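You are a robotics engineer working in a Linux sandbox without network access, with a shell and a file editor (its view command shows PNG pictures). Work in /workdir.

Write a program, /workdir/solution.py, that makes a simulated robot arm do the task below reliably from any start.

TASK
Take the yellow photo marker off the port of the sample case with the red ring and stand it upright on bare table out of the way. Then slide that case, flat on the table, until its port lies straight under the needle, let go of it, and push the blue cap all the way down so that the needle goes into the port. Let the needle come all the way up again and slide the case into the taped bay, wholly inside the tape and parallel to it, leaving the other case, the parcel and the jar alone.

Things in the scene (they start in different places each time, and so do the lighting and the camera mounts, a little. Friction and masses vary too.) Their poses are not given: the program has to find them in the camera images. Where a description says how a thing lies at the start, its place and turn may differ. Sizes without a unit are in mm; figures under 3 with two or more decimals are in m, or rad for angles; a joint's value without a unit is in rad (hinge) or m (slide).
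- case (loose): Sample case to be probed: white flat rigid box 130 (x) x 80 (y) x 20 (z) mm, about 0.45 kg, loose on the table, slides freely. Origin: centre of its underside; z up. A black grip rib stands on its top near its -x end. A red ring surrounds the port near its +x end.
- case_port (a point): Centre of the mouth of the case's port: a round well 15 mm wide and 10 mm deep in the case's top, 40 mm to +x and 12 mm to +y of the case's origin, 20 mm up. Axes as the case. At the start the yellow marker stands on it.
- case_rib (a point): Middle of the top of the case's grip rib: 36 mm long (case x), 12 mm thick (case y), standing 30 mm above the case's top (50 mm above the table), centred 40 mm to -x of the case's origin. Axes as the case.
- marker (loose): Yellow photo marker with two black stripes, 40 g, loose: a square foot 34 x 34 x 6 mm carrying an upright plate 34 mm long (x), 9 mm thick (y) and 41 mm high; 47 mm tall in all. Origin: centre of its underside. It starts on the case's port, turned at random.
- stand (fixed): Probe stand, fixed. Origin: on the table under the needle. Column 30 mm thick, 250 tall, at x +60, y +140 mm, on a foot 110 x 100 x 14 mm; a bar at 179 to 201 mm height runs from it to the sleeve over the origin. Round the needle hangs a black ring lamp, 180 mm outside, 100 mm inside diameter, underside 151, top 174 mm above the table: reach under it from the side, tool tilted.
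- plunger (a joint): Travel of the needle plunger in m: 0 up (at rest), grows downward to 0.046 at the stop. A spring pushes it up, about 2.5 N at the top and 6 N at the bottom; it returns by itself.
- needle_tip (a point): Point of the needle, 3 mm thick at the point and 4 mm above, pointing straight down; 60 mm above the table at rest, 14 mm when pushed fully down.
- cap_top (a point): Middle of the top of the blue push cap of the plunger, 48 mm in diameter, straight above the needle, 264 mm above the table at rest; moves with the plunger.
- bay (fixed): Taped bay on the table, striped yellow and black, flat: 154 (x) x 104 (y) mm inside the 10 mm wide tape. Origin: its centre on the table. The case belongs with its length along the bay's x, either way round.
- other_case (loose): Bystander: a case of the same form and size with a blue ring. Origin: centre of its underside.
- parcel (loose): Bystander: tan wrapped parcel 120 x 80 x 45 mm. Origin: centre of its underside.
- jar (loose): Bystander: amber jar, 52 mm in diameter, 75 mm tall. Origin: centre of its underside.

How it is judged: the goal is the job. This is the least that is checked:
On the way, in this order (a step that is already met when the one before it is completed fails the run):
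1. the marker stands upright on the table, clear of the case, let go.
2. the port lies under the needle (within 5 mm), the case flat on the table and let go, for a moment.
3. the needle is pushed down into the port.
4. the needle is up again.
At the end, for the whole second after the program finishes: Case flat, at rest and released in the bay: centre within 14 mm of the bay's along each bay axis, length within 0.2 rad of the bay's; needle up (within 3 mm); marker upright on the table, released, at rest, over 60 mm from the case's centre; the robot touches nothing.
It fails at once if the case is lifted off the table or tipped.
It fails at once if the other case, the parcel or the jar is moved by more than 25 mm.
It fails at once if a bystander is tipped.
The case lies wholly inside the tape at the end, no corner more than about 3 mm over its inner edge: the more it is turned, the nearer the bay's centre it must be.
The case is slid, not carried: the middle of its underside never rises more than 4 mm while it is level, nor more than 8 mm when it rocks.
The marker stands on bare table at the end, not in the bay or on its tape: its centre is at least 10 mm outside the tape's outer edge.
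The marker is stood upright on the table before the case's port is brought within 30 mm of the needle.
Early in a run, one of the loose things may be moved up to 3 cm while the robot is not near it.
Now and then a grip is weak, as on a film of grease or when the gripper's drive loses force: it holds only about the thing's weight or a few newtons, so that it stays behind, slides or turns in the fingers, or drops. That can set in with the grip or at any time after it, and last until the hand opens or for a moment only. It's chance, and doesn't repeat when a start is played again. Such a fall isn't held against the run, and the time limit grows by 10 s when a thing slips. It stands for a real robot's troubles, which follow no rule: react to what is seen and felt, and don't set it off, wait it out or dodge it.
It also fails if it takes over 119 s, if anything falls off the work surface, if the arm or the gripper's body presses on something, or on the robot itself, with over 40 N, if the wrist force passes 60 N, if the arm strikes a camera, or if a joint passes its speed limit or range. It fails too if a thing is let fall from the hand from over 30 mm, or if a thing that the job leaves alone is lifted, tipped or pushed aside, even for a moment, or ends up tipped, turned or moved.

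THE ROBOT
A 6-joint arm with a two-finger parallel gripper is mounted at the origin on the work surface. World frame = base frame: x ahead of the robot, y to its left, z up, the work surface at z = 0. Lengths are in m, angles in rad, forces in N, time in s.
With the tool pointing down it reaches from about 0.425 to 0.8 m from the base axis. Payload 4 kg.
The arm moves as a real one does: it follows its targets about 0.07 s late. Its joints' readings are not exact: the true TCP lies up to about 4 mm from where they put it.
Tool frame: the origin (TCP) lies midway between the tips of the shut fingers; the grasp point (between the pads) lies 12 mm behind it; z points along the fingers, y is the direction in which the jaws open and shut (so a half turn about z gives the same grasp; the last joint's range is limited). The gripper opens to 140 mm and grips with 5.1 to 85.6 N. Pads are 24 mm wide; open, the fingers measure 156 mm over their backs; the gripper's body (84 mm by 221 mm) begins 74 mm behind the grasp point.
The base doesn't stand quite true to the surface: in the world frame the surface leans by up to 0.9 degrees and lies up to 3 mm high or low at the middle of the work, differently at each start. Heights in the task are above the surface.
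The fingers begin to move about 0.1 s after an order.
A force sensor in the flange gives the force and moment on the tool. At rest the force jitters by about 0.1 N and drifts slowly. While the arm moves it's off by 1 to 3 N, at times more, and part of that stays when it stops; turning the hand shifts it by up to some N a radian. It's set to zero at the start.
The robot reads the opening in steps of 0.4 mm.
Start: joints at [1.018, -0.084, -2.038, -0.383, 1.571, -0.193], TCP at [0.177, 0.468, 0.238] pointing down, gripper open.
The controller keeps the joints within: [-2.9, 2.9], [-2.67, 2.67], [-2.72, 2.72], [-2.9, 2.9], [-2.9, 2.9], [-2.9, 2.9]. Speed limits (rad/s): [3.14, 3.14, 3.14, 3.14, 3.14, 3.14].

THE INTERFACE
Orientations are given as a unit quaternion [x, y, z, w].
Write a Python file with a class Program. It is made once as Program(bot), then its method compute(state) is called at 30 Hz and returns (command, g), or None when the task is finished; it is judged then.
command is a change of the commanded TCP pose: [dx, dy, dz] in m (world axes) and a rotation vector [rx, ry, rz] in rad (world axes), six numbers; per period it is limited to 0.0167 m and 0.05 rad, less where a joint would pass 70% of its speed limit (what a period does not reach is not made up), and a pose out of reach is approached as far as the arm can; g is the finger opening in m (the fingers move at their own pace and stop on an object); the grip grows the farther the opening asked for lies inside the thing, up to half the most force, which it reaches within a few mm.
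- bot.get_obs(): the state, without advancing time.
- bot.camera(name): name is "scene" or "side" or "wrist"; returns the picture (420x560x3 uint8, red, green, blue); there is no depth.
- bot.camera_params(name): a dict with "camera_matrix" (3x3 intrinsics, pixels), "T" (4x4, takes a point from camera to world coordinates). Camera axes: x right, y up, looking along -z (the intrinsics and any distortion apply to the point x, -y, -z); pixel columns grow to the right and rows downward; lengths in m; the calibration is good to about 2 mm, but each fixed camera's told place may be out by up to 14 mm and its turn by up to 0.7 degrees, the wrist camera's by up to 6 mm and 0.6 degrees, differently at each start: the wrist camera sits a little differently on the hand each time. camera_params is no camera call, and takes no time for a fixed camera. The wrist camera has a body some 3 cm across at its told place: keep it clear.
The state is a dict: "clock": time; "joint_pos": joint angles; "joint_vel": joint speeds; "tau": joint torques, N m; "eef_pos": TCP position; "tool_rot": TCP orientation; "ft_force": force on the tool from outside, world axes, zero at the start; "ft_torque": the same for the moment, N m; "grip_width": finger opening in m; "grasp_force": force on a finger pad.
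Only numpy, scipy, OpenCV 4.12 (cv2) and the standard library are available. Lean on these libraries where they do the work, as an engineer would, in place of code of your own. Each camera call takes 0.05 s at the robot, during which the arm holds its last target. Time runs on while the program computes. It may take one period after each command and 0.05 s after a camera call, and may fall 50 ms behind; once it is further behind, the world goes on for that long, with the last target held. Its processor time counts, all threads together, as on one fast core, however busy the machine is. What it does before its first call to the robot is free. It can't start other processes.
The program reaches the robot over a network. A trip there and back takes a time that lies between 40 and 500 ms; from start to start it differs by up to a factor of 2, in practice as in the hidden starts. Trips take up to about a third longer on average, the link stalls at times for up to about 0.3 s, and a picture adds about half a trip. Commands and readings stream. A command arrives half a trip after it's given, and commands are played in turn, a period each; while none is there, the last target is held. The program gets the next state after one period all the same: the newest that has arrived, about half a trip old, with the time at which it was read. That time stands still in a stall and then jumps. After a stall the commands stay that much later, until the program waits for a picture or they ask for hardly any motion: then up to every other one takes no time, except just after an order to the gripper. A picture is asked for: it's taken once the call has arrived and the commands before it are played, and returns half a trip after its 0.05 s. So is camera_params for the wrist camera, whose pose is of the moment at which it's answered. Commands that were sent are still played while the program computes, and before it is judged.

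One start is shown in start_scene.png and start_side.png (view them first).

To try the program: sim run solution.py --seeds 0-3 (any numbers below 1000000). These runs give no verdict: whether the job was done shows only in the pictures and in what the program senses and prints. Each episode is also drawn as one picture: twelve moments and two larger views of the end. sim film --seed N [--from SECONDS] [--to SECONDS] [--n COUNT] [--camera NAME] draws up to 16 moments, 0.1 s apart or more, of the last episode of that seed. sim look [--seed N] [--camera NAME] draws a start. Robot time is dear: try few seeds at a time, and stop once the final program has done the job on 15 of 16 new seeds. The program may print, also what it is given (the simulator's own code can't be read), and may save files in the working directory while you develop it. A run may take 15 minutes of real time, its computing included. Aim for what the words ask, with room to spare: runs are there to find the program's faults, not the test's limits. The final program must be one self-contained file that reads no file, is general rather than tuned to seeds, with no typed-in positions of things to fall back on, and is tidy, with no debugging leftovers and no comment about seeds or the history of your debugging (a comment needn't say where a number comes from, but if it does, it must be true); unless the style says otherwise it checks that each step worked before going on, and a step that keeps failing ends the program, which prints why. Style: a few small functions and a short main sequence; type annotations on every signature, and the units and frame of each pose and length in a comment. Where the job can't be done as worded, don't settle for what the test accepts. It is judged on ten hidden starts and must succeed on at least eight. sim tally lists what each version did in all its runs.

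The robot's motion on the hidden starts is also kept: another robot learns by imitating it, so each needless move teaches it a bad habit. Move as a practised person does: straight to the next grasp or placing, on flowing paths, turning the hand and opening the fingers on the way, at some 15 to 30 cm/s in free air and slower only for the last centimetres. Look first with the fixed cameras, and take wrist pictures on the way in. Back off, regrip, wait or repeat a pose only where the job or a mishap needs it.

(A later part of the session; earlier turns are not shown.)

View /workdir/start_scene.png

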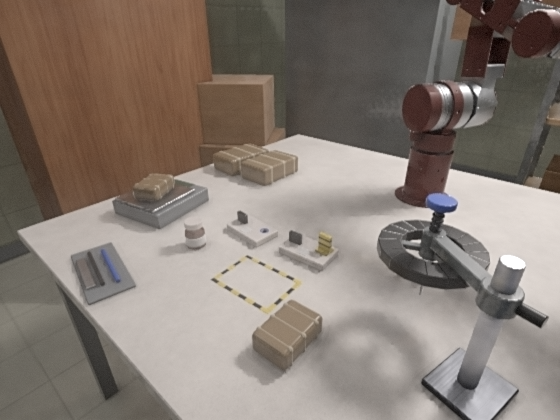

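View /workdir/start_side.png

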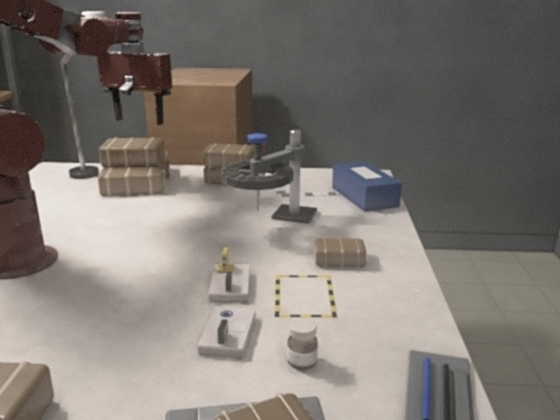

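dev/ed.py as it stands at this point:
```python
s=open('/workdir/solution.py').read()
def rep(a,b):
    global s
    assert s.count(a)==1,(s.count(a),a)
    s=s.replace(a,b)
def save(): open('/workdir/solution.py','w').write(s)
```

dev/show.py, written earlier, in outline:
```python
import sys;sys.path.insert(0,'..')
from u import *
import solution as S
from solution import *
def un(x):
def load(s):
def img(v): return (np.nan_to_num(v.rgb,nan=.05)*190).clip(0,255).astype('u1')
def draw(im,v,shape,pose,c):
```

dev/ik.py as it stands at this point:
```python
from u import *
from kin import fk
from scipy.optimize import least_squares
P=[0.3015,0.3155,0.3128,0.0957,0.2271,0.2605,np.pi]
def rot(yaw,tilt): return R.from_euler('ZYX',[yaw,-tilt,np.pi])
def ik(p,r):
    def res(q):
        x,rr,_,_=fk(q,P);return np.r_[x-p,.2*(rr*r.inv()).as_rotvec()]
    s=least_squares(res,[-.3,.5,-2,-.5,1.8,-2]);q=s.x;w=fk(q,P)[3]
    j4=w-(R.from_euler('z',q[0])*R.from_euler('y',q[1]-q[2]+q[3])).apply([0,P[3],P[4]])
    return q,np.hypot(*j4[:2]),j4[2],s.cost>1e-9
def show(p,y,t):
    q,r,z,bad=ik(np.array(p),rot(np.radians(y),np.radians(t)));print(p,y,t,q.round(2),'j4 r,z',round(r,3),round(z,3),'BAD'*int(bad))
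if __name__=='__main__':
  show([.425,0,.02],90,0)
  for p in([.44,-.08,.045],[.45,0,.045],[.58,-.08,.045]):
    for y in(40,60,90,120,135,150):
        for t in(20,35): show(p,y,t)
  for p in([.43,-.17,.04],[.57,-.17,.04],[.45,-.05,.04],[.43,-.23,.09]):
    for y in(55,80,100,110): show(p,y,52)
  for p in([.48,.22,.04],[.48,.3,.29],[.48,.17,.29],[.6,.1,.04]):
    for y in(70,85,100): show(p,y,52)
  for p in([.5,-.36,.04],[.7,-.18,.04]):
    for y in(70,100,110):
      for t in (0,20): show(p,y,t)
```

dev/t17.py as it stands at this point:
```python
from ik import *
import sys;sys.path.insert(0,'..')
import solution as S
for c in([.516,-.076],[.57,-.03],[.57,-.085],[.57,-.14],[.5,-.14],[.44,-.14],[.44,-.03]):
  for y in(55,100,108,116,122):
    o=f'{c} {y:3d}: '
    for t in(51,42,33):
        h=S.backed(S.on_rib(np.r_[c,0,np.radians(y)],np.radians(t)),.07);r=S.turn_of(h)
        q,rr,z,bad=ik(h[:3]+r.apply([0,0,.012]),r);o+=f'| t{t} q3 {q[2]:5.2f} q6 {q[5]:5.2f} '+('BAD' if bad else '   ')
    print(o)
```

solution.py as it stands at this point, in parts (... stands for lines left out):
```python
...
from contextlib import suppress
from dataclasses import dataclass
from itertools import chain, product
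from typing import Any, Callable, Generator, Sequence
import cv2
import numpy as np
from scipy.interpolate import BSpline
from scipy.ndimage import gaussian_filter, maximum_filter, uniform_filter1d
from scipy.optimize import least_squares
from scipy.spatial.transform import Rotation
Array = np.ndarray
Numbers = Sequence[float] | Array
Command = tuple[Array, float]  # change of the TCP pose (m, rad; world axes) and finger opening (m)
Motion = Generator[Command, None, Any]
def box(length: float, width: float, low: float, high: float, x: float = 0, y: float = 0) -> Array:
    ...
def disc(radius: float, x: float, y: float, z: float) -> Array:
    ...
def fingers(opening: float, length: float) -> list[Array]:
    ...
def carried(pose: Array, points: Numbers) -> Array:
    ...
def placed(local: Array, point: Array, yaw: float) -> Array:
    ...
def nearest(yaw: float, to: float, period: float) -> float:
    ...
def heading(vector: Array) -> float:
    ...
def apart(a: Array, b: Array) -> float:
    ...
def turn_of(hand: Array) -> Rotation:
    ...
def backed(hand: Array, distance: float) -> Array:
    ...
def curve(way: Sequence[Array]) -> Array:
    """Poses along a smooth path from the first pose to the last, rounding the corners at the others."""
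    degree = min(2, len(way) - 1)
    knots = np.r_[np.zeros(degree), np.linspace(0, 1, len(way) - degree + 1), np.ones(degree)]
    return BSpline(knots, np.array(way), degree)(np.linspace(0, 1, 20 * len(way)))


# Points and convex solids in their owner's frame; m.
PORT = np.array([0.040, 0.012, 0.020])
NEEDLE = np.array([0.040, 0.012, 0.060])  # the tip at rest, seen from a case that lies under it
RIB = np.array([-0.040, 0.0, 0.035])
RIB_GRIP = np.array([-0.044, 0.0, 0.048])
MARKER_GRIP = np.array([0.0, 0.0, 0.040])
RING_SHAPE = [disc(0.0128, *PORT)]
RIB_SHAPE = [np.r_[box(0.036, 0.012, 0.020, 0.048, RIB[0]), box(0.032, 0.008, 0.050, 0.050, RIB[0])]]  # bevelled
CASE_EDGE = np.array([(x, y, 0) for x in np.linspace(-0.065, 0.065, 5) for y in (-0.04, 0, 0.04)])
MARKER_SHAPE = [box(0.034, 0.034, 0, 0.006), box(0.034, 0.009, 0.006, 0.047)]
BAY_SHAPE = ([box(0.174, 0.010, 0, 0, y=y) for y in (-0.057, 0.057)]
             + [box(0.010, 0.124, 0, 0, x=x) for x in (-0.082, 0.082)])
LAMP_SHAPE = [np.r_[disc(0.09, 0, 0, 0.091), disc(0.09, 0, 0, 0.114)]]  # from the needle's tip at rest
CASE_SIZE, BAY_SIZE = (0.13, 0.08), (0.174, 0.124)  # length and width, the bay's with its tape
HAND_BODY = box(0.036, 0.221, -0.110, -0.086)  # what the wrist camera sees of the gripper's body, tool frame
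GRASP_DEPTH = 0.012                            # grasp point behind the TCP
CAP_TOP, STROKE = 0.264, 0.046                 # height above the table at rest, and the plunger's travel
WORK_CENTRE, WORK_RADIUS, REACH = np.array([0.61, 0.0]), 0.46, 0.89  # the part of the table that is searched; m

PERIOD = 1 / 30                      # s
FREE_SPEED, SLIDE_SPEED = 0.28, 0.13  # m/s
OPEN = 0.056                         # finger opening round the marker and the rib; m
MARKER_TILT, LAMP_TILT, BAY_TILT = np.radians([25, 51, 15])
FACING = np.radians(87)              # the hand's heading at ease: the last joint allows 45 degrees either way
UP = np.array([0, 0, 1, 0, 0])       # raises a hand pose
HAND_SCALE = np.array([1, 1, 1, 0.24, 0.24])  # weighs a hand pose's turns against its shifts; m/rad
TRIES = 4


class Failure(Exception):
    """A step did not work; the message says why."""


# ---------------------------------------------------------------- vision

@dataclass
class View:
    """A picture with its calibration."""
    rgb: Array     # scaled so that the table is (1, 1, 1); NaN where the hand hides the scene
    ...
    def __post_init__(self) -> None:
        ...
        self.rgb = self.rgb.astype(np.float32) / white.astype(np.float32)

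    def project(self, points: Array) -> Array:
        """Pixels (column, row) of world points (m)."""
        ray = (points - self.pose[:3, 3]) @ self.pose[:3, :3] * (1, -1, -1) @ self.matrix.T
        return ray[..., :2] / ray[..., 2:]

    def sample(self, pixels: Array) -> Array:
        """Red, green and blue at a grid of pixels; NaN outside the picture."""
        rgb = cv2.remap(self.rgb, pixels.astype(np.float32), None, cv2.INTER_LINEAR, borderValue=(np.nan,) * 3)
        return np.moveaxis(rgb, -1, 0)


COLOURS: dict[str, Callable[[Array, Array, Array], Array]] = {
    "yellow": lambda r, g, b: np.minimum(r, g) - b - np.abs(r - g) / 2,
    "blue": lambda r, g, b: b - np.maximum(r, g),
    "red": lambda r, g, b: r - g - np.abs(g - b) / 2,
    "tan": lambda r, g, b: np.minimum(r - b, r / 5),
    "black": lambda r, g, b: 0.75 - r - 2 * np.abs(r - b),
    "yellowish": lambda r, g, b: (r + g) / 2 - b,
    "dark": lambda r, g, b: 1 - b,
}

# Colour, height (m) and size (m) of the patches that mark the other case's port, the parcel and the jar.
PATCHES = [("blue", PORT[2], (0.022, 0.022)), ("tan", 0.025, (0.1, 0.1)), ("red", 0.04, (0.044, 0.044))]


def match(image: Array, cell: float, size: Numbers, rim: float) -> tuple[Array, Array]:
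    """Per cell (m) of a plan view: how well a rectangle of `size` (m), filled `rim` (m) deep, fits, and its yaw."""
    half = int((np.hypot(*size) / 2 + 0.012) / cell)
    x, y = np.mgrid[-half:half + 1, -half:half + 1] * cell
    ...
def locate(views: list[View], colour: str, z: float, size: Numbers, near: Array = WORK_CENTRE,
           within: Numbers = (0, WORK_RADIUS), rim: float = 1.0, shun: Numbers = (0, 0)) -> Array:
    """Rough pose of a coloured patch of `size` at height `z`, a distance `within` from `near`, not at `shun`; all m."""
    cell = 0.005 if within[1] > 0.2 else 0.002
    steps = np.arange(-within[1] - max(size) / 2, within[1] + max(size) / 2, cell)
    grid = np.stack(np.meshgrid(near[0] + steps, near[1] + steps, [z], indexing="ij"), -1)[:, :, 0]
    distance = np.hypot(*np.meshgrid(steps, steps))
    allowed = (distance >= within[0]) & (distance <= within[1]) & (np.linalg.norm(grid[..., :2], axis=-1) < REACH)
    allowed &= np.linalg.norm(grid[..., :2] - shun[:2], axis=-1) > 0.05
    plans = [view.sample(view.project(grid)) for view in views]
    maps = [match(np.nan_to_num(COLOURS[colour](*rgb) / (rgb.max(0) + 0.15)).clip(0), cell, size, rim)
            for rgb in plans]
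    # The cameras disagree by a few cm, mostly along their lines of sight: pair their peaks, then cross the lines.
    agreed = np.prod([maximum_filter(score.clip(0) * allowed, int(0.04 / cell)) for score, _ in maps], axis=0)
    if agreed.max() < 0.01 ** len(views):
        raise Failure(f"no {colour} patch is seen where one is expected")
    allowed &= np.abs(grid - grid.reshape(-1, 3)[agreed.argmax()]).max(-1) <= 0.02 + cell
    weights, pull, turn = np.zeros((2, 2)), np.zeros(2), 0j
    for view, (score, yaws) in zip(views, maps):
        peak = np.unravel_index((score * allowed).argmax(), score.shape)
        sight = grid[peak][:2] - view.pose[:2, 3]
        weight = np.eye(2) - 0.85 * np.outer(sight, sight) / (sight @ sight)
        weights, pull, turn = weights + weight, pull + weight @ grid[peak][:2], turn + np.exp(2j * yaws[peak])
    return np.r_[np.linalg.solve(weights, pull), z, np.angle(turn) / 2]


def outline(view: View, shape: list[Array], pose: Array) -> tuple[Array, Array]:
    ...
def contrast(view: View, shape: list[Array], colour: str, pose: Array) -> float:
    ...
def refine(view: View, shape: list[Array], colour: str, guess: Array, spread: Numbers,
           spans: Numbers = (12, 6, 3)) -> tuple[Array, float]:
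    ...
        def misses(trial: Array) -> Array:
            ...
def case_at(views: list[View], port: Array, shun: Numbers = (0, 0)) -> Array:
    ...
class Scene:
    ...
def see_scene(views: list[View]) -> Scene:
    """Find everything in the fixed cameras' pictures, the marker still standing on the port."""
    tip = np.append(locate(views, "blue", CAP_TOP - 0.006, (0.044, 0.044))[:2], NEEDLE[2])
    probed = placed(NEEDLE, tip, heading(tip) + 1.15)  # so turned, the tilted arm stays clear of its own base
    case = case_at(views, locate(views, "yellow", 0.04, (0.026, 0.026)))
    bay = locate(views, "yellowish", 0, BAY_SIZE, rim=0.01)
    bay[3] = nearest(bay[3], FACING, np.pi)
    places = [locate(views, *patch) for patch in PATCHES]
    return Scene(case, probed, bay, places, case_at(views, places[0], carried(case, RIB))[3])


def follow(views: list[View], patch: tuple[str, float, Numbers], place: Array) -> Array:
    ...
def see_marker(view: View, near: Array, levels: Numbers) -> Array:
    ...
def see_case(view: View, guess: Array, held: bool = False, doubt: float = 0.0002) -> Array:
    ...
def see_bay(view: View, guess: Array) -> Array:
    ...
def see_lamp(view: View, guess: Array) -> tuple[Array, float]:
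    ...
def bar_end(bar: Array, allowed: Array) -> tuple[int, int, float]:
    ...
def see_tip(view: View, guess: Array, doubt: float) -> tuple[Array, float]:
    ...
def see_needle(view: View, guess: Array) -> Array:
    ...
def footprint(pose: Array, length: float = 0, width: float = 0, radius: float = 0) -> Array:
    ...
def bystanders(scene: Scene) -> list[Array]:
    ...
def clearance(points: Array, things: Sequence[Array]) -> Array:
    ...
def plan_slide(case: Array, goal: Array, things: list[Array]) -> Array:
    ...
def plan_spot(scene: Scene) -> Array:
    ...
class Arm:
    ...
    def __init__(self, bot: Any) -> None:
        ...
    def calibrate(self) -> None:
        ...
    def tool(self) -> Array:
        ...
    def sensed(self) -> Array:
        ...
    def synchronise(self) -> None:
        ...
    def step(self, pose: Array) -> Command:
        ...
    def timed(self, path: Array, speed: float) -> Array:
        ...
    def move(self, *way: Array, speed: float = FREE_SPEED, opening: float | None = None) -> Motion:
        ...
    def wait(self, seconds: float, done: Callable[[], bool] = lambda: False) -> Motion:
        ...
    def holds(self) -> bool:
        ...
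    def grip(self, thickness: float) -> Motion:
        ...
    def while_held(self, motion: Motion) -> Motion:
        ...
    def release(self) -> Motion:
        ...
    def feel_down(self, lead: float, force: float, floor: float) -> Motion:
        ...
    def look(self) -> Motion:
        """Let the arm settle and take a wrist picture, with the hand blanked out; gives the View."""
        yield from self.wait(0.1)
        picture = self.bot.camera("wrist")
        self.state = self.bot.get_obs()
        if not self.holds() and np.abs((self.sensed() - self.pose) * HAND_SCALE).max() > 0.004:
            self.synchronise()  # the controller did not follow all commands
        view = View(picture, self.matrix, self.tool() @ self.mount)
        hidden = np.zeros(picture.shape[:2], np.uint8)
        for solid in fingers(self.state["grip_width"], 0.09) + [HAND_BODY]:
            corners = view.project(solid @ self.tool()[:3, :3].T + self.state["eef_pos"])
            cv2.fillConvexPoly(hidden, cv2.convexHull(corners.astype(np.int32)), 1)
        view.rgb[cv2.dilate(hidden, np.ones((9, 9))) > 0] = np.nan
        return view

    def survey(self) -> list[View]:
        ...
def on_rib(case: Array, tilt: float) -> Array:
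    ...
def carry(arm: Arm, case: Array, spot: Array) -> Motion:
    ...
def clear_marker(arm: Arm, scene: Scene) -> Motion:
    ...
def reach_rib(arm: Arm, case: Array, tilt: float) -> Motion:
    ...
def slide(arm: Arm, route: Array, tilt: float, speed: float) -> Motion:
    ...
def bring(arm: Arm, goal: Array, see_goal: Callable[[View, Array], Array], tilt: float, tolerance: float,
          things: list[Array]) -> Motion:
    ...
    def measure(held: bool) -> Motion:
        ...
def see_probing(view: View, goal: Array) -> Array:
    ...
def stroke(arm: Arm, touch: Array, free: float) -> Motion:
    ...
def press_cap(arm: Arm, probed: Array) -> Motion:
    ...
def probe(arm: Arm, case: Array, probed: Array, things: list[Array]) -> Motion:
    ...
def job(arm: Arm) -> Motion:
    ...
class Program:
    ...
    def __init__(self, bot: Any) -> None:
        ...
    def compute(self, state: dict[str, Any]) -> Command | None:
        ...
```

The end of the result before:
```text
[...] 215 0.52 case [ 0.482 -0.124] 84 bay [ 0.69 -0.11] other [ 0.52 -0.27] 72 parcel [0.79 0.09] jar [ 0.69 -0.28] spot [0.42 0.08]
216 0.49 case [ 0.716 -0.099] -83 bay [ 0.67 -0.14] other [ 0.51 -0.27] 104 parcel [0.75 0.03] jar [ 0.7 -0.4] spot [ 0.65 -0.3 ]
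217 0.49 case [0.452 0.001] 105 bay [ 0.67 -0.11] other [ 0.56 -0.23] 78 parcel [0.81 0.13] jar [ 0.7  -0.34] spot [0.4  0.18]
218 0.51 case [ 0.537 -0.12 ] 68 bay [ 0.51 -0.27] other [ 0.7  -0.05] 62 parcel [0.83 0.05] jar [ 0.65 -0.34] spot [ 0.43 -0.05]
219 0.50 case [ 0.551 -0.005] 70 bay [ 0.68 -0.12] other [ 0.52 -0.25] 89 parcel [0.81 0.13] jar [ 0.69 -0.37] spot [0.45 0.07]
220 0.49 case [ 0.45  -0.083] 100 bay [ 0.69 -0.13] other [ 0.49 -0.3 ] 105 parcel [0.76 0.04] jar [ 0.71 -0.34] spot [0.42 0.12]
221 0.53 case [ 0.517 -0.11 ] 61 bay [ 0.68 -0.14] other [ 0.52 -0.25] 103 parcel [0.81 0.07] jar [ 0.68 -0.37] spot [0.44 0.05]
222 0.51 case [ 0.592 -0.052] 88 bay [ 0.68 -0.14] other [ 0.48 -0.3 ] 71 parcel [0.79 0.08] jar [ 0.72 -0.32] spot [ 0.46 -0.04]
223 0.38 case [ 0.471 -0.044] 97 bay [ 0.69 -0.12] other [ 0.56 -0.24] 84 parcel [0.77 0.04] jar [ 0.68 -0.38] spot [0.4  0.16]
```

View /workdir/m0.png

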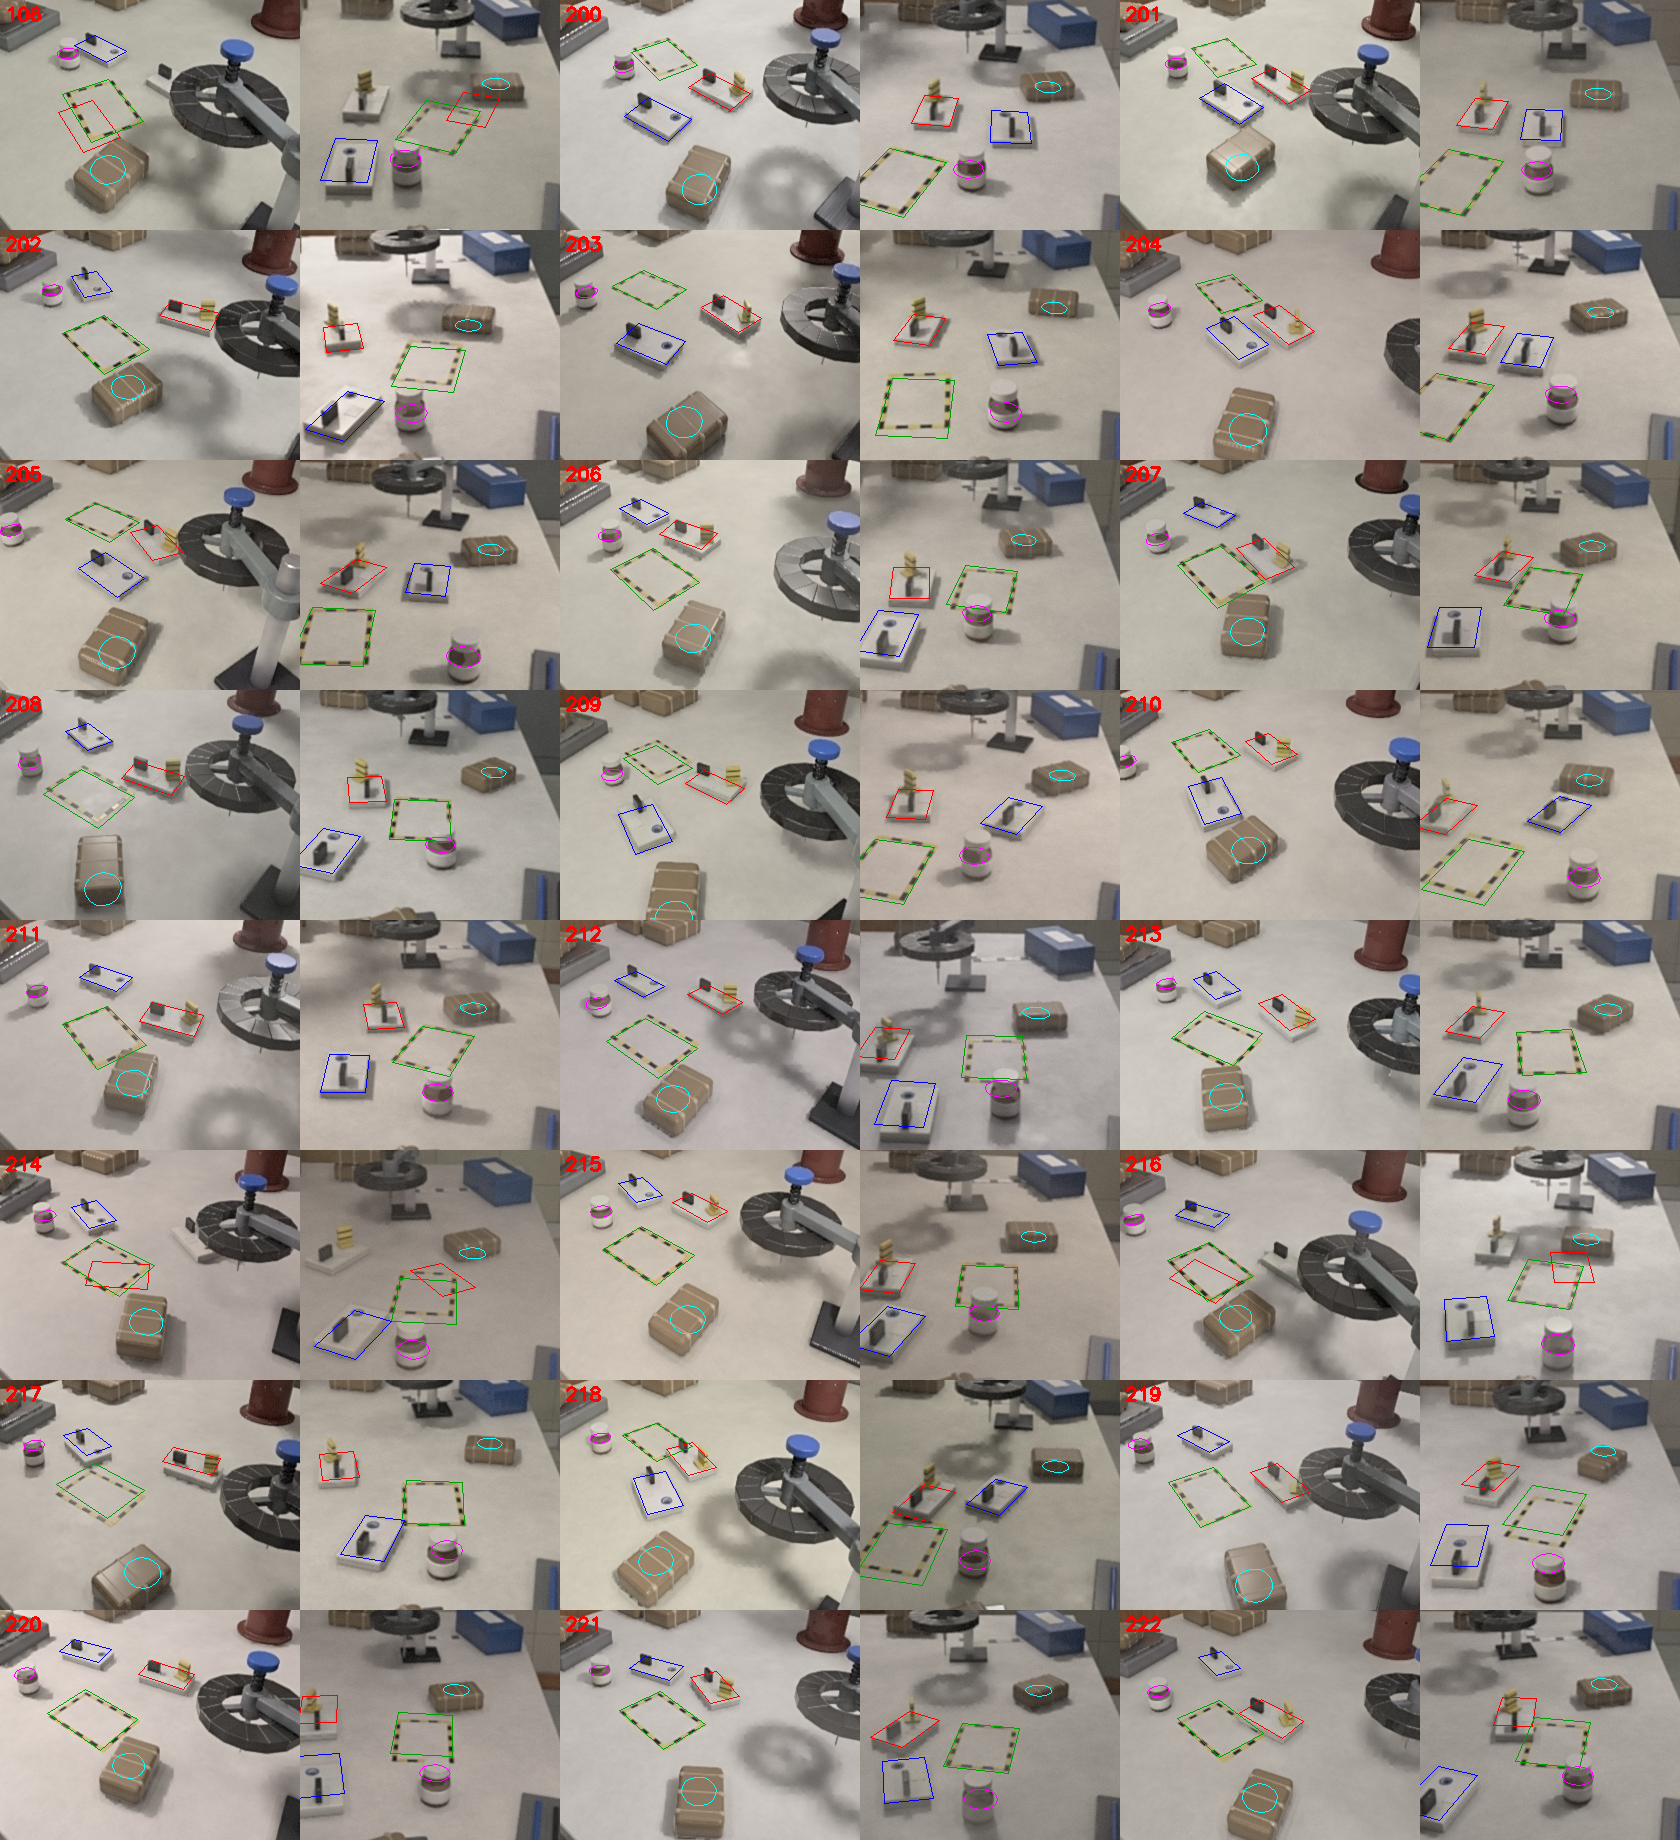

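```bash
cd /workdir/dev && cp ../solution.py sol_v12.py && python3 tw.py > before.txt; python3 - <<'E'
import ed
from ed import rep,save
rep('''NaN where the hand hides the scene''','''NaN where the scene is hidden''')
rep('''    def sample(self, pixels''','''    def blank(self, solids: Sequence[Array]) -> None:
        """Mark what lies behind convex solids, given by their corners (m), as hidden."""
        hidden = np.zeros(self.rgb.shape[:2], np.uint8)
        for corners in solids:
            cv2.fillConvexPoly(hidden, cv2.convexHull(self.project(corners).astype(np.int32)), 1)
        self.rgb[cv2.dilate(hidden, np.ones((9, 9))) > 0] = np.nan

    def sample(self, pixels''')
rep('''        hidden = np.zeros(picture.shape[:2], np.uint8)
        for solid in fingers(self.state["grip_width"], 0.09) + [HAND_BODY]:
            corners = view.project(solid @ self.tool()[:3, :3].T + self.state["eef_pos"])
            cv2.fillConvexPoly(hidden, cv2.convexHull(corners.astype(np.int32)), 1)
        view.rgb[cv2.dilate(hidden, np.ones((9, 9))) > 0] = np.nan
''','''        hand = fingers(self.state["grip_width"], 0.09) + [HAND_BODY]
        view.blank([solid @ self.tool()[:3, :3].T + self.state["eef_pos"] for solid in hand])
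''')
rep('''    agreed = np.prod([maximum_filter(score.clip(0) * allowed, int(0.04 / cell)) for score, _ in maps], axis=0)
''','''    # Where a camera's view is blocked, the other's word is taken.
    peaks = np.array([maximum_filter(score.clip(0) * allowed, int(0.04 / cell)) for score, _ in maps])
    blocked = np.array([maximum_filter(np.isnan(rgb[0]), int(0.025 / cell)) for rgb in plans])
    agreed = np.where(blocked, peaks.max(0), peaks).prod(0)
''')
rep('''    for view, (score, yaws) in zip(views, maps):
''','''    for view, (score, yaws), unseen in zip(views, maps, blocked.reshape(len(views), -1)[:, agreed.argmax()]):
''')
rep('''        weight = np.eye(2) - 0.85 * np.outer(sight, sight) / (sight @ sight)
''','''        weight = (np.eye(2) - 0.85 * np.outer(sight, sight) / (sight @ sight)) * (0.01 if unseen else 1)
''')
rep('''    tip = np.append(locate(views, "blue", CAP_TOP - 0.006, (0.044, 0.044))[:2], NEEDLE[2])
''','''    tip = np.append(locate(views, *CAP_PATCH)[:2], NEEDLE[2])
    for view in views:
        cap = locate([view], *CAP_PATCH, tip, (0, 0.05))
        view.blank([solid + (*cap[:2], NEEDLE[2]) for solid in LAMP_SHAPE])
''')
rep('''# Colour, height (m) and size (m) of the patches that mark the other case's port, the parcel and the jar.
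''','''# Colour, height (m) and size (m) of the patches that mark the cap, and the other case's port, the parcel and the jar.
CAP_PATCH = ("blue", CAP_TOP - 0.006, (0.044, 0.044))
''')
save()
E
python3 tw.py > after.txt; diff <(cut -c1-3,9- before.txt) <(cut -c1-3,9- after.txt); cut -c5-8 after.txt | tr '\n' ' '
```

```text
1c1
< 000 case [ 0.529 -0.055] 87 bay [ 0.68 -0.12] other [ 0.52 -0.25] 65 parcel [0.76 0.05] jar [ 0.7 -0.3] spot [0.43 0.06]
---
> 000 case [ 0.524 -0.025] 89 bay [ 0.68 -0.12] other [ 0.52 -0.25] 65 parcel [0.76 0.05] jar [ 0.7 -0.3] spot [0.42 0.08]
20c20
< 106 case [ 0.75  -0.095] -106 bay [ 0.68 -0.13] other [ 0.51 -0.26] 90 parcel [0.8  0.02] jar [ 0.63 -0.32] spot [ 0.51 -0.16]
---
> 106 case [ 0.512 -0.039] 87 bay [ 0.68 -0.13] other [ 0.51 -0.26] 90 parcel [0.8  0.02] jar [ 0.63 -0.32] spot [0.43 0.09]
23c23
< 202 case [ 0.475 -0.018] 105 bay [ 0.68 -0.12] other [ 0.54 -0.28] 67 parcel [0.76 0.03] jar [ 0.65 -0.34] spot [0.41 0.16]
---
> 202 case [ 0.477 -0.023] 105 bay [ 0.68 -0.12] other [ 0.54 -0.28] 67 parcel [0.76 0.03] jar [ 0.65 -0.34] spot [0.42 0.15]
29c29
< 208 case [ 0.568 -0.025] 99 bay [ 0.69 -0.12] other [ 0.52 -0.24] 74 parcel [0.87 0.08] jar [ 0.73 -0.28] spot [ 0.45 -0.02]
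---
> 208 case [0.562 0.021] 94 bay [ 0.69 -0.12] other [ 0.52 -0.24] 74 parcel [0.87 0.08] jar [ 0.73 -0.28] spot [0.44 0.06]
35c35
< 214 case [ 0.705 -0.061] -56 bay [ 0.68 -0.12] other [ 0.56 -0.24] 69 parcel [0.77 0.07] jar [ 0.67 -0.35] spot [ 0.51 -0.14]
---
> 214 case [0.452 0.089] 65 bay [ 0.68 -0.12] other [ 0.56 -0.24] 69 parcel [0.77 0.07] jar [ 0.67 -0.35] spot [0.38 0.21]
37c37
< 216 case [ 0.716 -0.099] -83 bay [ 0.67 -0.14] other [ 0.51 -0.27] 104 parcel [0.75 0.03] jar [ 0.7 -0.4] spot [ 0.65 -0.3 ]
---
> 216 case [ 0.544 -0.031] 76 bay [ 0.67 -0.14] other [ 0.51 -0.27] 104 parcel [0.75 0.03] jar [ 0.7 -0.4] spot [0.44 0.04]
40c40
< 219 case [ 0.551 -0.005] 70 bay [ 0.68 -0.12] other [ 0.52 -0.25] 89 parcel [0.81 0.13] jar [ 0.69 -0.37] spot [0.45 0.07]
---
> 219 case [ 0.549 -0.015] 70 bay [ 0.68 -0.12] other [ 0.52 -0.25] 89 parcel [0.81 0.13] jar [ 0.69 -0.37] spot [0.45 0.06]
43c43
< 222 case [ 0.592 -0.052] 88 bay [ 0.68 -0.14] other [ 0.48 -0.3 ] 71 parcel [0.79 0.08] jar [ 0.72 -0.32] spot [ 0.46 -0.04]
---
> 222 case [ 0.592 -0.052] 88 bay [ 0.68 -0.14] other [0.78 0.4 ] 41 parcel [0.79 0.08] jar [ 0.72 -0.32] spot [ 0.46 -0.04]
0.45 0.42 0.41 0.42 0.43 0.43 0.41 0.43 0.45 0.45 0.44 0.47 0.48 0.44 0.45 0.45 0.43 0.43 0.45 0.45 0.44 0.41 0.43 0.40 0.41 0.43 0.44 0.44 0.45 0.45 0.40 0.44 0.49 0.42 0.46 0.43 0.42 0.39 0.42 0.39 0.41 0.39 0.40 0.38
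```

```bash
cd /workdir/dev && cat > t18.py <<'E'
from show import *
cv2.setNumThreads(1)
E=[]
for s in list(range(1,15))+[20,21,22]:
    L=load(s);P=[p for p in L['pics'] if p[0]!='wrist'][:2]
    m=[c for c in L['calls'] if c[0]=='see_marker'][0][4]
    V=[View(p[1],p[3]['camera_matrix'],p[3]['T']) for p in P]
    e=[(locate(v,'yellow',z,(.026,.026),m,(0,.12))-m)[:2]*1e3 for v in(V[:1],V[1:],V) for z in(.04,.048)]
    E.append(np.concatenate(e));print(s,E[-1].round(0))
print(np.mean(E,0).round(1));print(np.std(E,0).round(1));print(P[0][3]['T'][:3,3],P[1][3]['T'][:3,3])
E
python3 t18.py
```

```text
1 [ 39.  15.  47.  19.   9. -47.  13. -63.   1. -15.   4. -18.]
2 [ 19.  21.  27.  25.  15. -23.  17. -39.  11.  11.  15.  21.]
3 [ 33.  21.  41.  27.  21. -55.  23. -71.  14.  11.  15.   9.]
4 [  3.  -1.  13.   7.  -1. -39.   1. -53.  -5. -11. -11. -17.]
5 [ 23.   1.  33.   7. -17.  45. -13.  27.  -1.  -1.  -0. -14.]
6 [ 23.   5.  31.   9.   7. -11.   9. -27.   8.  -4.   9.  -6.]
7 [ 11.  15.  21.  21.  -1. -23.   1. -39.  -4.   3.  -9.  -4.]
8 [ 35.  11.  45.  19.   7. -51.  11. -65.   8.  -2.   9.  -2.]
9 [ 17.  17.  25.  23. -13.  35. -11.  19.  -4.  10.  -3.   9.]
10 [ 21.  21.  31.  29.   1.   1.   3. -15.   2.   9.   3.   9.]
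11 [ 21.   3.  29.   9.  -1. -27.   3. -43.  -0. -11.   4.   2.]
12 [ 35.  21.  45.  29.  -3. -25.  -1. -39.  -2.  -4.  -7.  -9.]
13 [ 13.  13.  23.  21.   1. -23.   3. -37.  -2.   0.  -8.  -6.]
14 [ 27.  21.  33.  27.   3. -55.   5. -71.  -0.   5.  -0.   4.]
20 [ 19.  13.  29.  19.  11. -57.  13. -71.  -3. -12.   4.   4.]
21 [ 15.   1.  23.   5.   3. -49.   7. -65.   0. -11.  -4. -18.]
22 [ 17.  19.  25.  23.   1. -11.   3. -27.   0.   8.   1.   8.]
[ 21.8  12.8  30.6  18.8   2.5 -24.4   5.1 -39.9   1.5  -0.9   1.2  -1.7]
[ 9.3  7.8  9.1  8.   8.9 29.   8.8 28.5  5.4  8.7  7.5 11. ]
[1.1224 0.3501 0.5274] [ 0.6973 -1.1292  0.592 ]
```

```bash
cd /workdir/dev && cat > t18.py <<'E'
from show import *
import time
cv2.setNumThreads(1)
E=[]
for s in list(range(1,15))+[20,21,22]:
    L=load(s);P=[p for p in L['pics'] if p[0]!='wrist'][:2]
    m=[c for c in L['calls'] if c[0]=='see_marker'][0][4]
    V=[View(p[1],p[3]['camera_matrix'],p[3]['T'].copy()) for p in P]
    bay=locate(V,"yellowish",0,BAY_SIZE,rim=.01);t=time.process_time()
    for v in V: v.pose[:2,3]+=(bay-locate([v],"yellowish",0,BAY_SIZE,bay,(0,.07),rim=.01))[:2]
    t=time.process_time()-t
    e=[(locate(v,'yellow',z,(.026,.026),m,(0,.12))-m)[:2]*1e3 for v in(V[:1],V[1:],V) for z in(.04,.028)]
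    E.append(np.concatenate(e));print(s,E[-1].round(0),round(t,2))
print(np.mean(E,0).round(1));print(np.std(E,0).round(1))
E
python3 t18.py
```

```text
1 [ 23.   1.  11.  -7.   9. -43.   5. -19.   6. -13.   5. -12.] 0.18
2 [ 29.  25.  17.  19.  13. -15.   9.  11.  12.  12.  10.  15.] 0.18
3 [ 29.  13.  17.   3.  15. -39.  13. -17.  13.  -6.  11.  -3.] 0.23
4 [ 21.  13.   7.   3.  -3. -43.  -5. -21. -12. -14.  -5.  -7.] 0.19
5 [ 17.   3.   1.  -5. -11.  29. -17.  53.  -0.  -0.  -4.  -9.] 0.19
6 [ 25.  13.  11.   5.  11. -31.   7.  -7.   9.  -1.   6.   1.] 0.18
7 [ 11.  15.  -3.   7.  -5. -21.  -9.   3.  -6.   2.  -8.   4.] 0.18
8 [ 27.   5.  11.  -7.   9. -49.   5. -27.   7.  -3.   3. -14.] 0.24
9 [  9.  11.  -3.   3. -15.  37. -17.  61.  -6.   8.  -9.  -1.] 0.19
10 [ 17.  23.   1.  13.   3. -13. -19.  87.   0.   9.  -1.  11.] 0.19
11 [ 23.   7.  11.  -1.   3. -39.  -1. -15.   2.  -9.  -0.  -8.] 0.19
12 [ 23.  15.   7.   3.   1. -37.  -3. -17.  -1.  -7.  -4.  -6.] 0.2
13 [ 19.  15.   3.   5.   1. -25.  -3.  -3.  -1.  -1.  -3.   1.] 0.2
14 [ 13.   7.   1.  -3.  -1. -39.  -3. -17.  -3.  -8.  -4.  -8.] 0.21
20 [ 23.  11.   9.   1.   9. -47.   5. -25.  -2. -13.   2.  -7.] 0.21
21 [ 11.  -3.  -3. -11.   3. -47.  -1. -23.  -1. -14.  -3. -13.] 0.25
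22 [ 17.  19.   3.  11.  -1. -17.  -5.   9.  -2.   6.  -4.   8.] 0.28
[ 19.8  11.4   5.9   2.3   2.4 -25.8  -2.3   1.9   0.9  -3.   -0.5  -2.8]
[ 6.1  7.2  6.4  7.5  7.9 24.3  9.  32.6  6.5  8.2  5.7  8.2]
```

```bash
cd /workdir/dev && python3 - <<'E'
import ed
from ed import rep,save
rep('''    def sample(self, pixels''','''    def blanked(self, points: Array) -> Array:
        """Which of a grid of world points (m) lie in a blanked part of the picture."""
        return np.isnan(cv2.remap(self.rgb, self.project(points).astype(np.float32), None, cv2.INTER_NEAREST)[..., 0])

    def sample(self, pixels''')
rep('''maximum_filter(np.isnan(rgb[0]), int(0.025 / cell)) for rgb in plans]''','''maximum_filter(view.blanked(grid), int(0.025 / cell)) for view in views]''')
save()
E
cat > t19.py <<'E'
from show import *
cv2.setNumThreads(1)
E=[]
for s in list(range(1,15))+[20,21,22]:
    L=load(s);P=[p for p in L['pics'] if p[0]!='wrist'][:2]
    m=[c for c in L['calls'] if c[0]=='see_marker'][0][4]
    c=[c for c in L['calls'] if c[0]=='see_case' and c[4] is not None]
    if not c: continue
    c=c[0][4];e=[]
    for hide in(0,1):
        V=[View(p[1],p[3]['camera_matrix'],p[3]['T'].copy()) for p in P]
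        if hide: V[0].blank([carried(m,box(.05,.05,0,.055))])
        for z,size in((.04,.026),(.035,.034)):
            port=locate(V,'yellow',z,(size,size))
            rib=locate(V,"black",RIB[2],(.02,.02),port,(.05,.115))
            a=np.degrees(heading(port-rib)-heading(PORT-RIB)-c[3])
            rib2=locate(V,"black",RIB[2],(.02,.02),port,(.03,.14))
            port2=locate(V,'yellow',z,(size,size),rib2,(.065,.097))
            b=np.degrees(heading(port2-rib2)-heading(PORT-RIB)-c[3])
            e+=[(port-m)[1]*1e3,a,(port2-m)[1]*1e3,b]
    E.append(e);print(s,np.round(e).astype(int))
print(np.mean(E,0).round(1));print(np.std(E,0).round(1));print(np.abs(E).max(0).round(1))
E
python3 t19.py
```

```text
1 [-16   4  -5   2  -8   1  -8  -2 -47   2   3   1 -43   0 -29   7]
2 [ 10  -3   9  -3  10  -1   9  -2 -22  -4 -27  -6 -11   2 -13   0]
3 [ 12  -2   3   0  -7  -1  -2  -5 -56  -7 -52  -7 -45  -6 -48  -5]
4 [-10  -1  -8  -2  -7  -1  -7  -2 -42  -1 -43  -3 -26   0 -32  -1]
5 [-15  -2 -17  -2 -14   1 -13   0  45   8 -20  -5 -13   2 -19  -1]
6 [ -6   0  -6   0  -3   0  -5   0 -19   2 -16   0  -8   1  -8  -1]
7 [  5  -5   2  -6   4  -3   3  -4 -24  -5 -28  -5 -20  -3 -20  -4]
8 [ -3  -1  -8  -1 -11  -1 -14  -1 -51  -9 -48  -5 -40  -3 -39  -2]
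9 [ 10  -1   4  -2  11  -3  -2  -1  33   2   7   1  44   2 -20   1]
10 [ 8 -1  7 -2  9 -2  8 -1 74  2 -3 -4  4  0  5  0]
11 [-10   0 -10  -2  -7   1  -9   0 -26  -2 -30  -5 -15   1 -20  -1]
12 [ -4  -3  -7  -1  -5  -2  -8  -4 -27  -8 -29  -8 -21  -3 -21  -6]
13 [  2  -3   1  -3  -1  -2   1  -2 -23  -7 -27 -10 -19  -5 -10  -3]
14 [  6  -1   3  -1   8  -2   5  -1 -59   5   3  -1 -48   3   5  -1]
20 [-11   7   3  -1  -6   3  -5   4 -56  28   8   0 -45  18 -34  18]
21 [-17  -1 -10  -6 -14  -4 -11  -5 -53 -11 -33 -15 -37  -3 -34 -15]
22 [  7  -3   6  -3   8  -2   8  -2  -8  -1 -11   1  -8   2  -4  -1]
[ -1.9  -0.9  -2.1  -1.8  -2.   -1.   -2.8  -1.5 -21.3  -0.4 -20.4  -4.2 -20.7   0.3 -20.   -0.9]
[ 9.7  2.7  7.2  1.9  8.4  1.6  7.3  2.  37.3  8.7 18.5  4.3 22.2  5.3 14.4  6.3]
[16.8  6.9 17.1  5.7 13.8  3.6 13.6  5.  74.2 27.7 51.8 14.8 47.9 18.5 48.1 17.8]
```

```bash
cd /workdir/dev && python3 - <<'E'
import ed
from ed import rep,save
rep('''locate(views, "yellow", 0.04, (0.026, 0.026))''','''locate(views, "yellow", 0.035, (0.034, 0.034))''')
save()
E
python3 tw.py > after.txt; python3 - <<'E'
import re,numpy as np
for a,b in zip(open('before.txt'),open('after.txt')):
    x,y=[np.array(re.findall(r'-?\d+\.?\d*',l[9:]),float) for l in(a,b)]
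    d=np.abs(x-y) if len(x)==len(y) else np.ones(14)*99
    if d[:2].max()>.015 or d[2]>4 or d[[3,4,5,6,8,9,10,11]].max()>.011 or d[7]>3: print(a,b)
E
python3 tw.py 000 106 202 205 208 214 216 217 219 222 220 211 >/dev/null
```

View /workdir/m0.png

```text
003 0.47 case [ 0.548 -0.101] 68 bay [ 0.53 -0.28] other [ 0.7  -0.05] 73 parcel [0.83 0.09] jar [ 0.67 -0.31] spot [ 0.43 -0.01]
 003 0.63 case [ 0.543 -0.117] 69 bay [ 0.53 -0.28] other [ 0.7  -0.05] 73 parcel [0.83 0.09] jar [ 0.67 -0.31] spot [0.44 0.  ]

106 0.54 case [ 0.75  -0.095] -106 bay [ 0.68 -0.13] other [ 0.51 -0.26] 90 parcel [0.8  0.02] jar [ 0.63 -0.32] spot [ 0.51 -0.16]
 106 0.46 case [ 0.515 -0.091] 76 bay [ 0.68 -0.13] other [ 0.51 -0.26] 90 parcel [0.8  0.02] jar [ 0.63 -0.32] spot [0.43 0.03]

202 0.54 case [ 0.475 -0.018] 105 bay [ 0.68 -0.12] other [ 0.54 -0.28] 67 parcel [0.76 0.03] jar [ 0.65 -0.34] spot [0.41 0.16]
 202 0.41 case [0.466 0.001] 106 bay [ 0.68 -0.12] other [ 0.54 -0.28] 67 parcel [0.76 0.03] jar [ 0.65 -0.34] spot [0.4  0.17]

214 0.39 case [ 0.705 -0.061] -56 bay [ 0.68 -0.12] other [ 0.56 -0.24] 69 parcel [0.77 0.07] jar [ 0.67 -0.35] spot [ 0.51 -0.14]
 214 0.44 case [0.444 0.039] 39 bay [ 0.68 -0.12] other [ 0.56 -0.24] 69 parcel [0.77 0.07] jar [ 0.67 -0.35] spot [0.4  0.16]

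216 0.37 case [ 0.716 -0.099] -83 bay [ 0.67 -0.14] other [ 0.51 -0.27] 104 parcel [0.75 0.03] jar [ 0.7 -0.4] spot [ 0.65 -0.3 ]
 216 0.53 case [ 0.545 -0.025] 82 bay [ 0.67 -0.14] other [ 0.51 -0.27] 104 parcel [0.75 0.03] jar [ 0.7 -0.4] spot [0.44 0.05]
```

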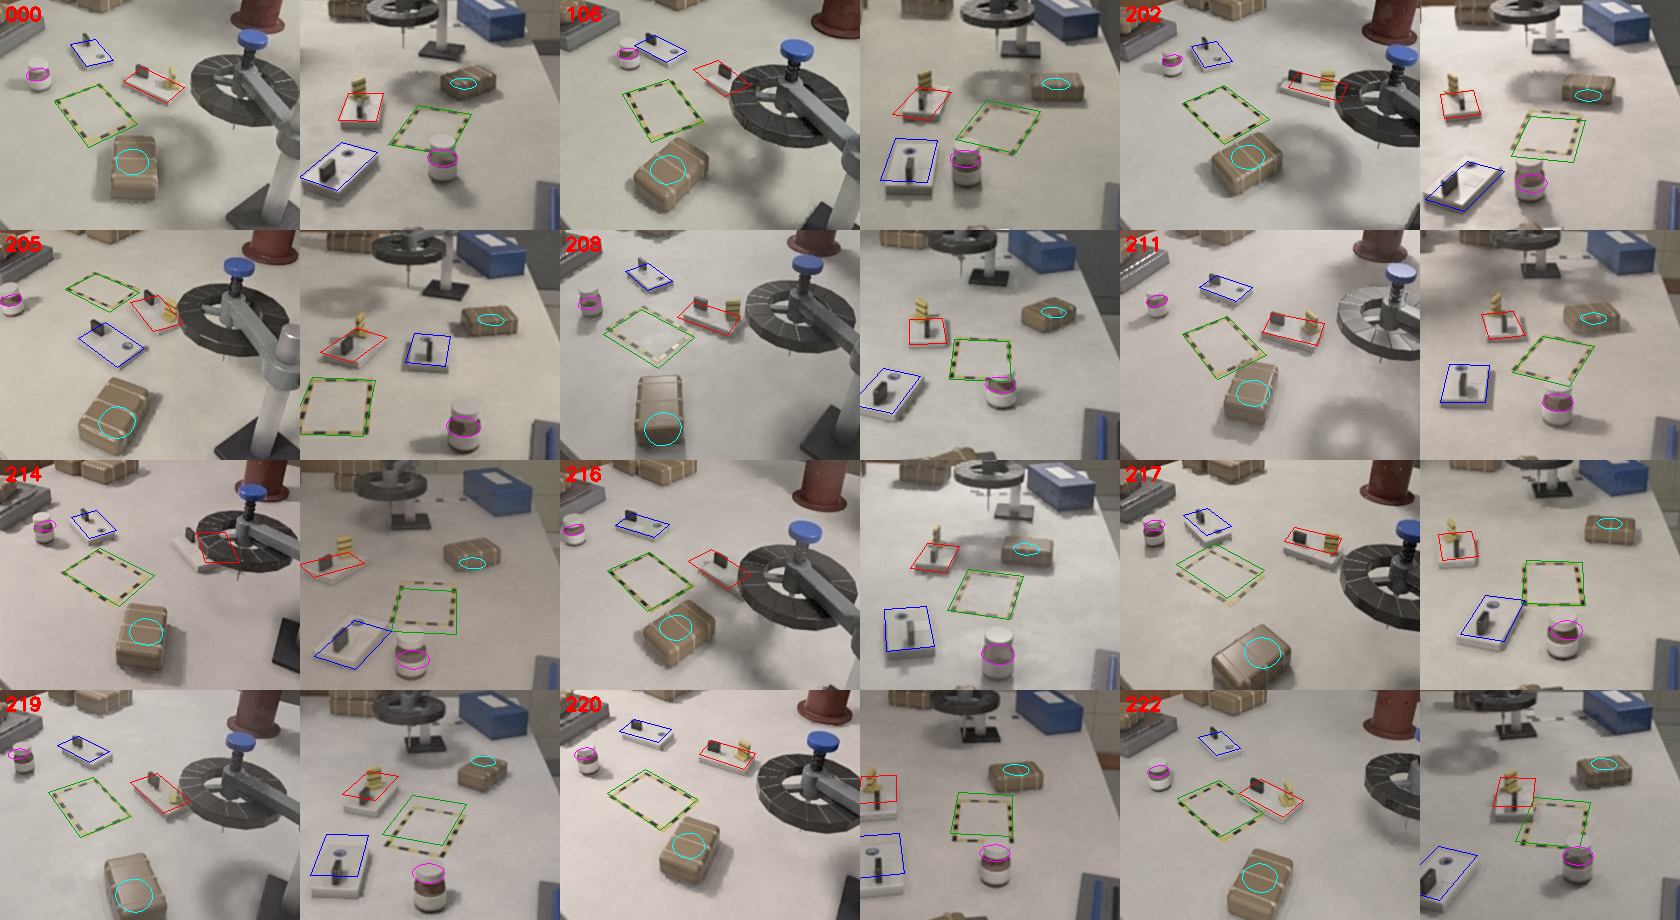

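```bash
cd /workdir/dev && cat > t17.py <<'E'
from ik import *
import sys;sys.path.insert(0,'..')
import solution as S
def one(h):
    r=S.turn_of(h);q,rr,z,bad=ik(h[:3]+r.apply([0,0,.012]),r);return f'q2 {q[1]:5.2f} q3 {q[2]:5.2f} r {rr:.3f} z {z:.2f}'+('BAD' if bad else '   ')
for c in([.444,.02],[.448,-.098],[.5,0]):
  for y in(39,50,60,70):
    o=f'{c} {y:3d}: '
    for t in(51,33):
        h=S.on_rib(np.r_[c,0,np.radians(y)],np.radians(t));o+=f'| t{t} '+one(S.backed(h,.07))+' / '+one(h)
    print(o)
for tip in([.525,.295],[.54,.24],[.61,.18]):
  for k in(.9,1.15):
    p=S.placed(S.NEEDLE,np.r_[tip,.06],S.heading(tip)+k);h=S.on_rib(p,S.LAMP_TILT);print(tip,k,one(h),one(S.backed(h,.08)),one(S.backed(h,.08)+.2*S.UP))
for sp in([.41,-.127],[.4,.16],[.38,.21],[.42,.09]): print(sp,one(np.r_[sp,.04,S.FACING,S.MARKER_TILT]),one(S.backed(np.r_[sp,.04,S.FACING,S.MARKER_TILT],.066)))
E
python3 t17.py; cat > t20.py <<'E'
from show import *
from ik import *
for s in sys.argv[1:]:
    L=load(s);o=[]
    for x in L['st'][::5]:
        q=x[0]['joint_pos'];w=fk(q,P)[3];j4=w-(R.from_euler('z',q[0])*R.from_euler('y',q[1]-q[2]+q[3])).apply([0,P[3],P[4]]);o.append((np.hypot(*j4[:2]),j4[2],q[2],x[4]))
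    m=min(o);print(s,np.round(m[:3],3),m[3])
E
python3 t20.py 1 2 3 4 5 6 7 8 9 10 11 12 13 14 20 21 22
```

```text
[0.444, 0.02]  39: | t51 q2 -2.65 q3 -3.26 r 0.030 z 0.28    / q2  1.43 q3 -2.72 r 0.048 z 0.18   | t33 q2  0.31 q3 -2.96 r 0.057 z 0.29    / q2  1.03 q3 -2.76 r 0.080 z 0.22   
[0.444, 0.02]  50: | t51 q2  0.01 q3 -2.83 r 0.097 z 0.32    / q2  0.85 q3 -2.77 r 0.094 z 0.23   | t33 q2 -0.01 q3 -2.83 r 0.097 z 0.32    / q2  0.70 q3 -2.75 r 0.109 z 0.25   
[0.444, 0.02]  60: | t51 q2  0.02 q3 -2.60 r 0.161 z 0.35    / q2  0.46 q3 -2.67 r 0.145 z 0.27   | t33 q2 -0.05 q3 -2.68 r 0.138 z 0.34    / q2  0.47 q3 -2.68 r 0.140 z 0.27   
[0.444, 0.02]  70: | t51 q2  0.11 q3 -2.39 r 0.223 z 0.37    / q2  0.34 q3 -2.50 r 0.199 z 0.30   | t33 q2 -0.01 q3 -2.53 r 0.180 z 0.36    / q2  0.34 q3 -2.58 r 0.175 z 0.29   
[0.448, -0.098]  39: | t51 q2  0.07 q3 -2.72 r 0.131 z 0.32    / q2  0.70 q3 -2.70 r 0.124 z 0.24   | t33 q2  0.03 q3 -2.73 r 0.125 z 0.33    / q2  0.60 q3 -2.68 r 0.134 z 0.25   
[0.448, -0.098]  50: | t51 q2  0.10 q3 -2.47 r 0.200 z 0.35    / q2  0.42 q3 -2.55 r 0.182 z 0.28   | t33 q2  0.02 q3 -2.57 r 0.171 z 0.35    / q2  0.42 q3 -2.59 r 0.170 z 0.28   
[0.448, -0.098]  60: | t51 q2  0.20 q3 -2.25 r 0.261 z 0.37    / q2  0.36 q3 -2.37 r 0.236 z 0.31   | t33 q2  0.06 q3 -2.41 r 0.213 z 0.37    / q2  0.35 q3 -2.48 r 0.206 z 0.30   
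[0.448, -0.098]  70: | t51 q2  0.30 q3 -2.04 r 0.319 z 0.39    / q2  0.39 q3 -2.18 r 0.289 z 0.33   | t33 q2  0.13 q3 -2.26 r 0.255 z 0.39    / q2  0.33 q3 -2.35 r 0.242 z 0.32   
[0.5, 0]  39: | t51 q2  0.74 q3 -2.81 r 0.088 z 0.25    / q2  1.21 q3 -2.55 r 0.114 z 0.16   | t33 q2  0.38 q3 -2.75 r 0.120 z 0.28    / q2  0.86 q3 -2.59 r 0.143 z 0.21   
[0.5, 0]  50: | t51 q2  0.30 q3 -2.66 r 0.150 z 0.30    / q2  0.82 q3 -2.57 r 0.153 z 0.21   | t33 q2  0.21 q3 -2.63 r 0.158 z 0.31    / q2  0.66 q3 -2.55 r 0.171 z 0.24   
[0.5, 0]  60: | t51 q2  0.23 q3 -2.45 r 0.212 z 0.33    / q2  0.57 q3 -2.47 r 0.202 z 0.26   | t33 q2  0.16 q3 -2.49 r 0.197 z 0.34    / q2  0.52 q3 -2.48 r 0.201 z 0.26   
[0.5, 0]  70: | t51 q2  0.28 q3 -2.22 r 0.275 z 0.36    / q2  0.47 q3 -2.31 r 0.255 z 0.29   | t33 q2  0.18 q3 -2.34 r 0.239 z 0.36    / q2  0.45 q3 -2.37 r 0.235 z 0.29   
[0.525, 0.295] 0.9 q2  0.83 q3 -2.24 r 0.257 z 0.20    q2  0.47 q3 -2.32 r 0.251 z 0.29    q2 -0.11 q3 -2.10 r 0.251 z 0.49   
[0.525, 0.295] 1.15 q2  0.68 q3 -2.01 r 0.335 z 0.27    q2  0.49 q3 -1.95 r 0.351 z 0.34    q2  0.15 q3 -1.66 r 0.351 z 0.54   
[0.54, 0.24] 0.9 q2  0.81 q3 -2.27 r 0.247 z 0.21    q2  0.44 q3 -2.35 r 0.242 z 0.29    q2 -0.15 q3 -2.11 r 0.242 z 0.49   
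[0.54, 0.24] 1.15 q2  0.66 q3 -2.04 r 0.326 z 0.27    q2  0.47 q3 -1.98 r 0.342 z 0.34    q2  0.12 q3 -1.68 r 0.342 z 0.54   
[0.61, 0.18] 0.9 q2  0.88 q3 -2.12 r 0.288 z 0.19    q2  0.56 q3 -2.22 r 0.278 z 0.28    q2 -0.00 q3 -2.04 r 0.278 z 0.48   
[0.61, 0.18] 1.15 q2  0.75 q3 -1.90 r 0.364 z 0.26    q2  0.57 q3 -1.85 r 0.376 z 0.33    q2  0.23 q3 -1.59 r 0.376 z 0.53   
[0.41, -0.127] q2  0.29 q3 -2.36 r 0.238 z 0.33    q2  0.11 q3 -2.26 r 0.253 z 0.39   
[0.4, 0.16] q2  0.47 q3 -2.62 r 0.160 z 0.27    q2  0.04 q3 -2.63 r 0.155 z 0.34   
[0.38, 0.21] q2  0.56 q3 -2.64 r 0.150 z 0.26    q2  0.09 q3 -2.68 r 0.142 z 0.32   
[0.42, 0.09] q2  0.38 q3 -2.57 r 0.178 z 0.29    q2  0.03 q3 -2.54 r 0.179 z 0.35   
1 [ 0.178  0.479 -2.319] clear_marker/move
2 [ 0.18   0.48  -2.313] clear_marker/move
3 [ 0.177  0.479 -2.32 ] clear_marker/move
4 [ 0.171  0.481 -2.331] clear_marker/move
5 [ 0.156  0.28  -2.634] clear_marker/carry
6 [ 0.179  0.479 -2.317] clear_marker/move
7 [ 0.164  0.279 -2.607] reach_rib/move
8 [ 0.176  0.479 -2.324] clear_marker/move
9 [ 0.181  0.478 -2.314] clear_marker/move
10 [ 0.167  0.48  -2.342] clear_marker/move
11 [ 0.171  0.481 -2.331] clear_marker/move
12 [ 0.171  0.479 -2.336] clear_marker/move
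13 [ 0.169  0.481 -2.336] clear_marker/move
14 [ 0.179  0.479 -2.317] clear_marker/move
20 [ 0.168  0.481 -2.337] clear_marker/move
21 [ 0.163  0.285 -2.614] clear_marker/g
22 [ 0.176  0.48  -2.321] clear_marker/move
```

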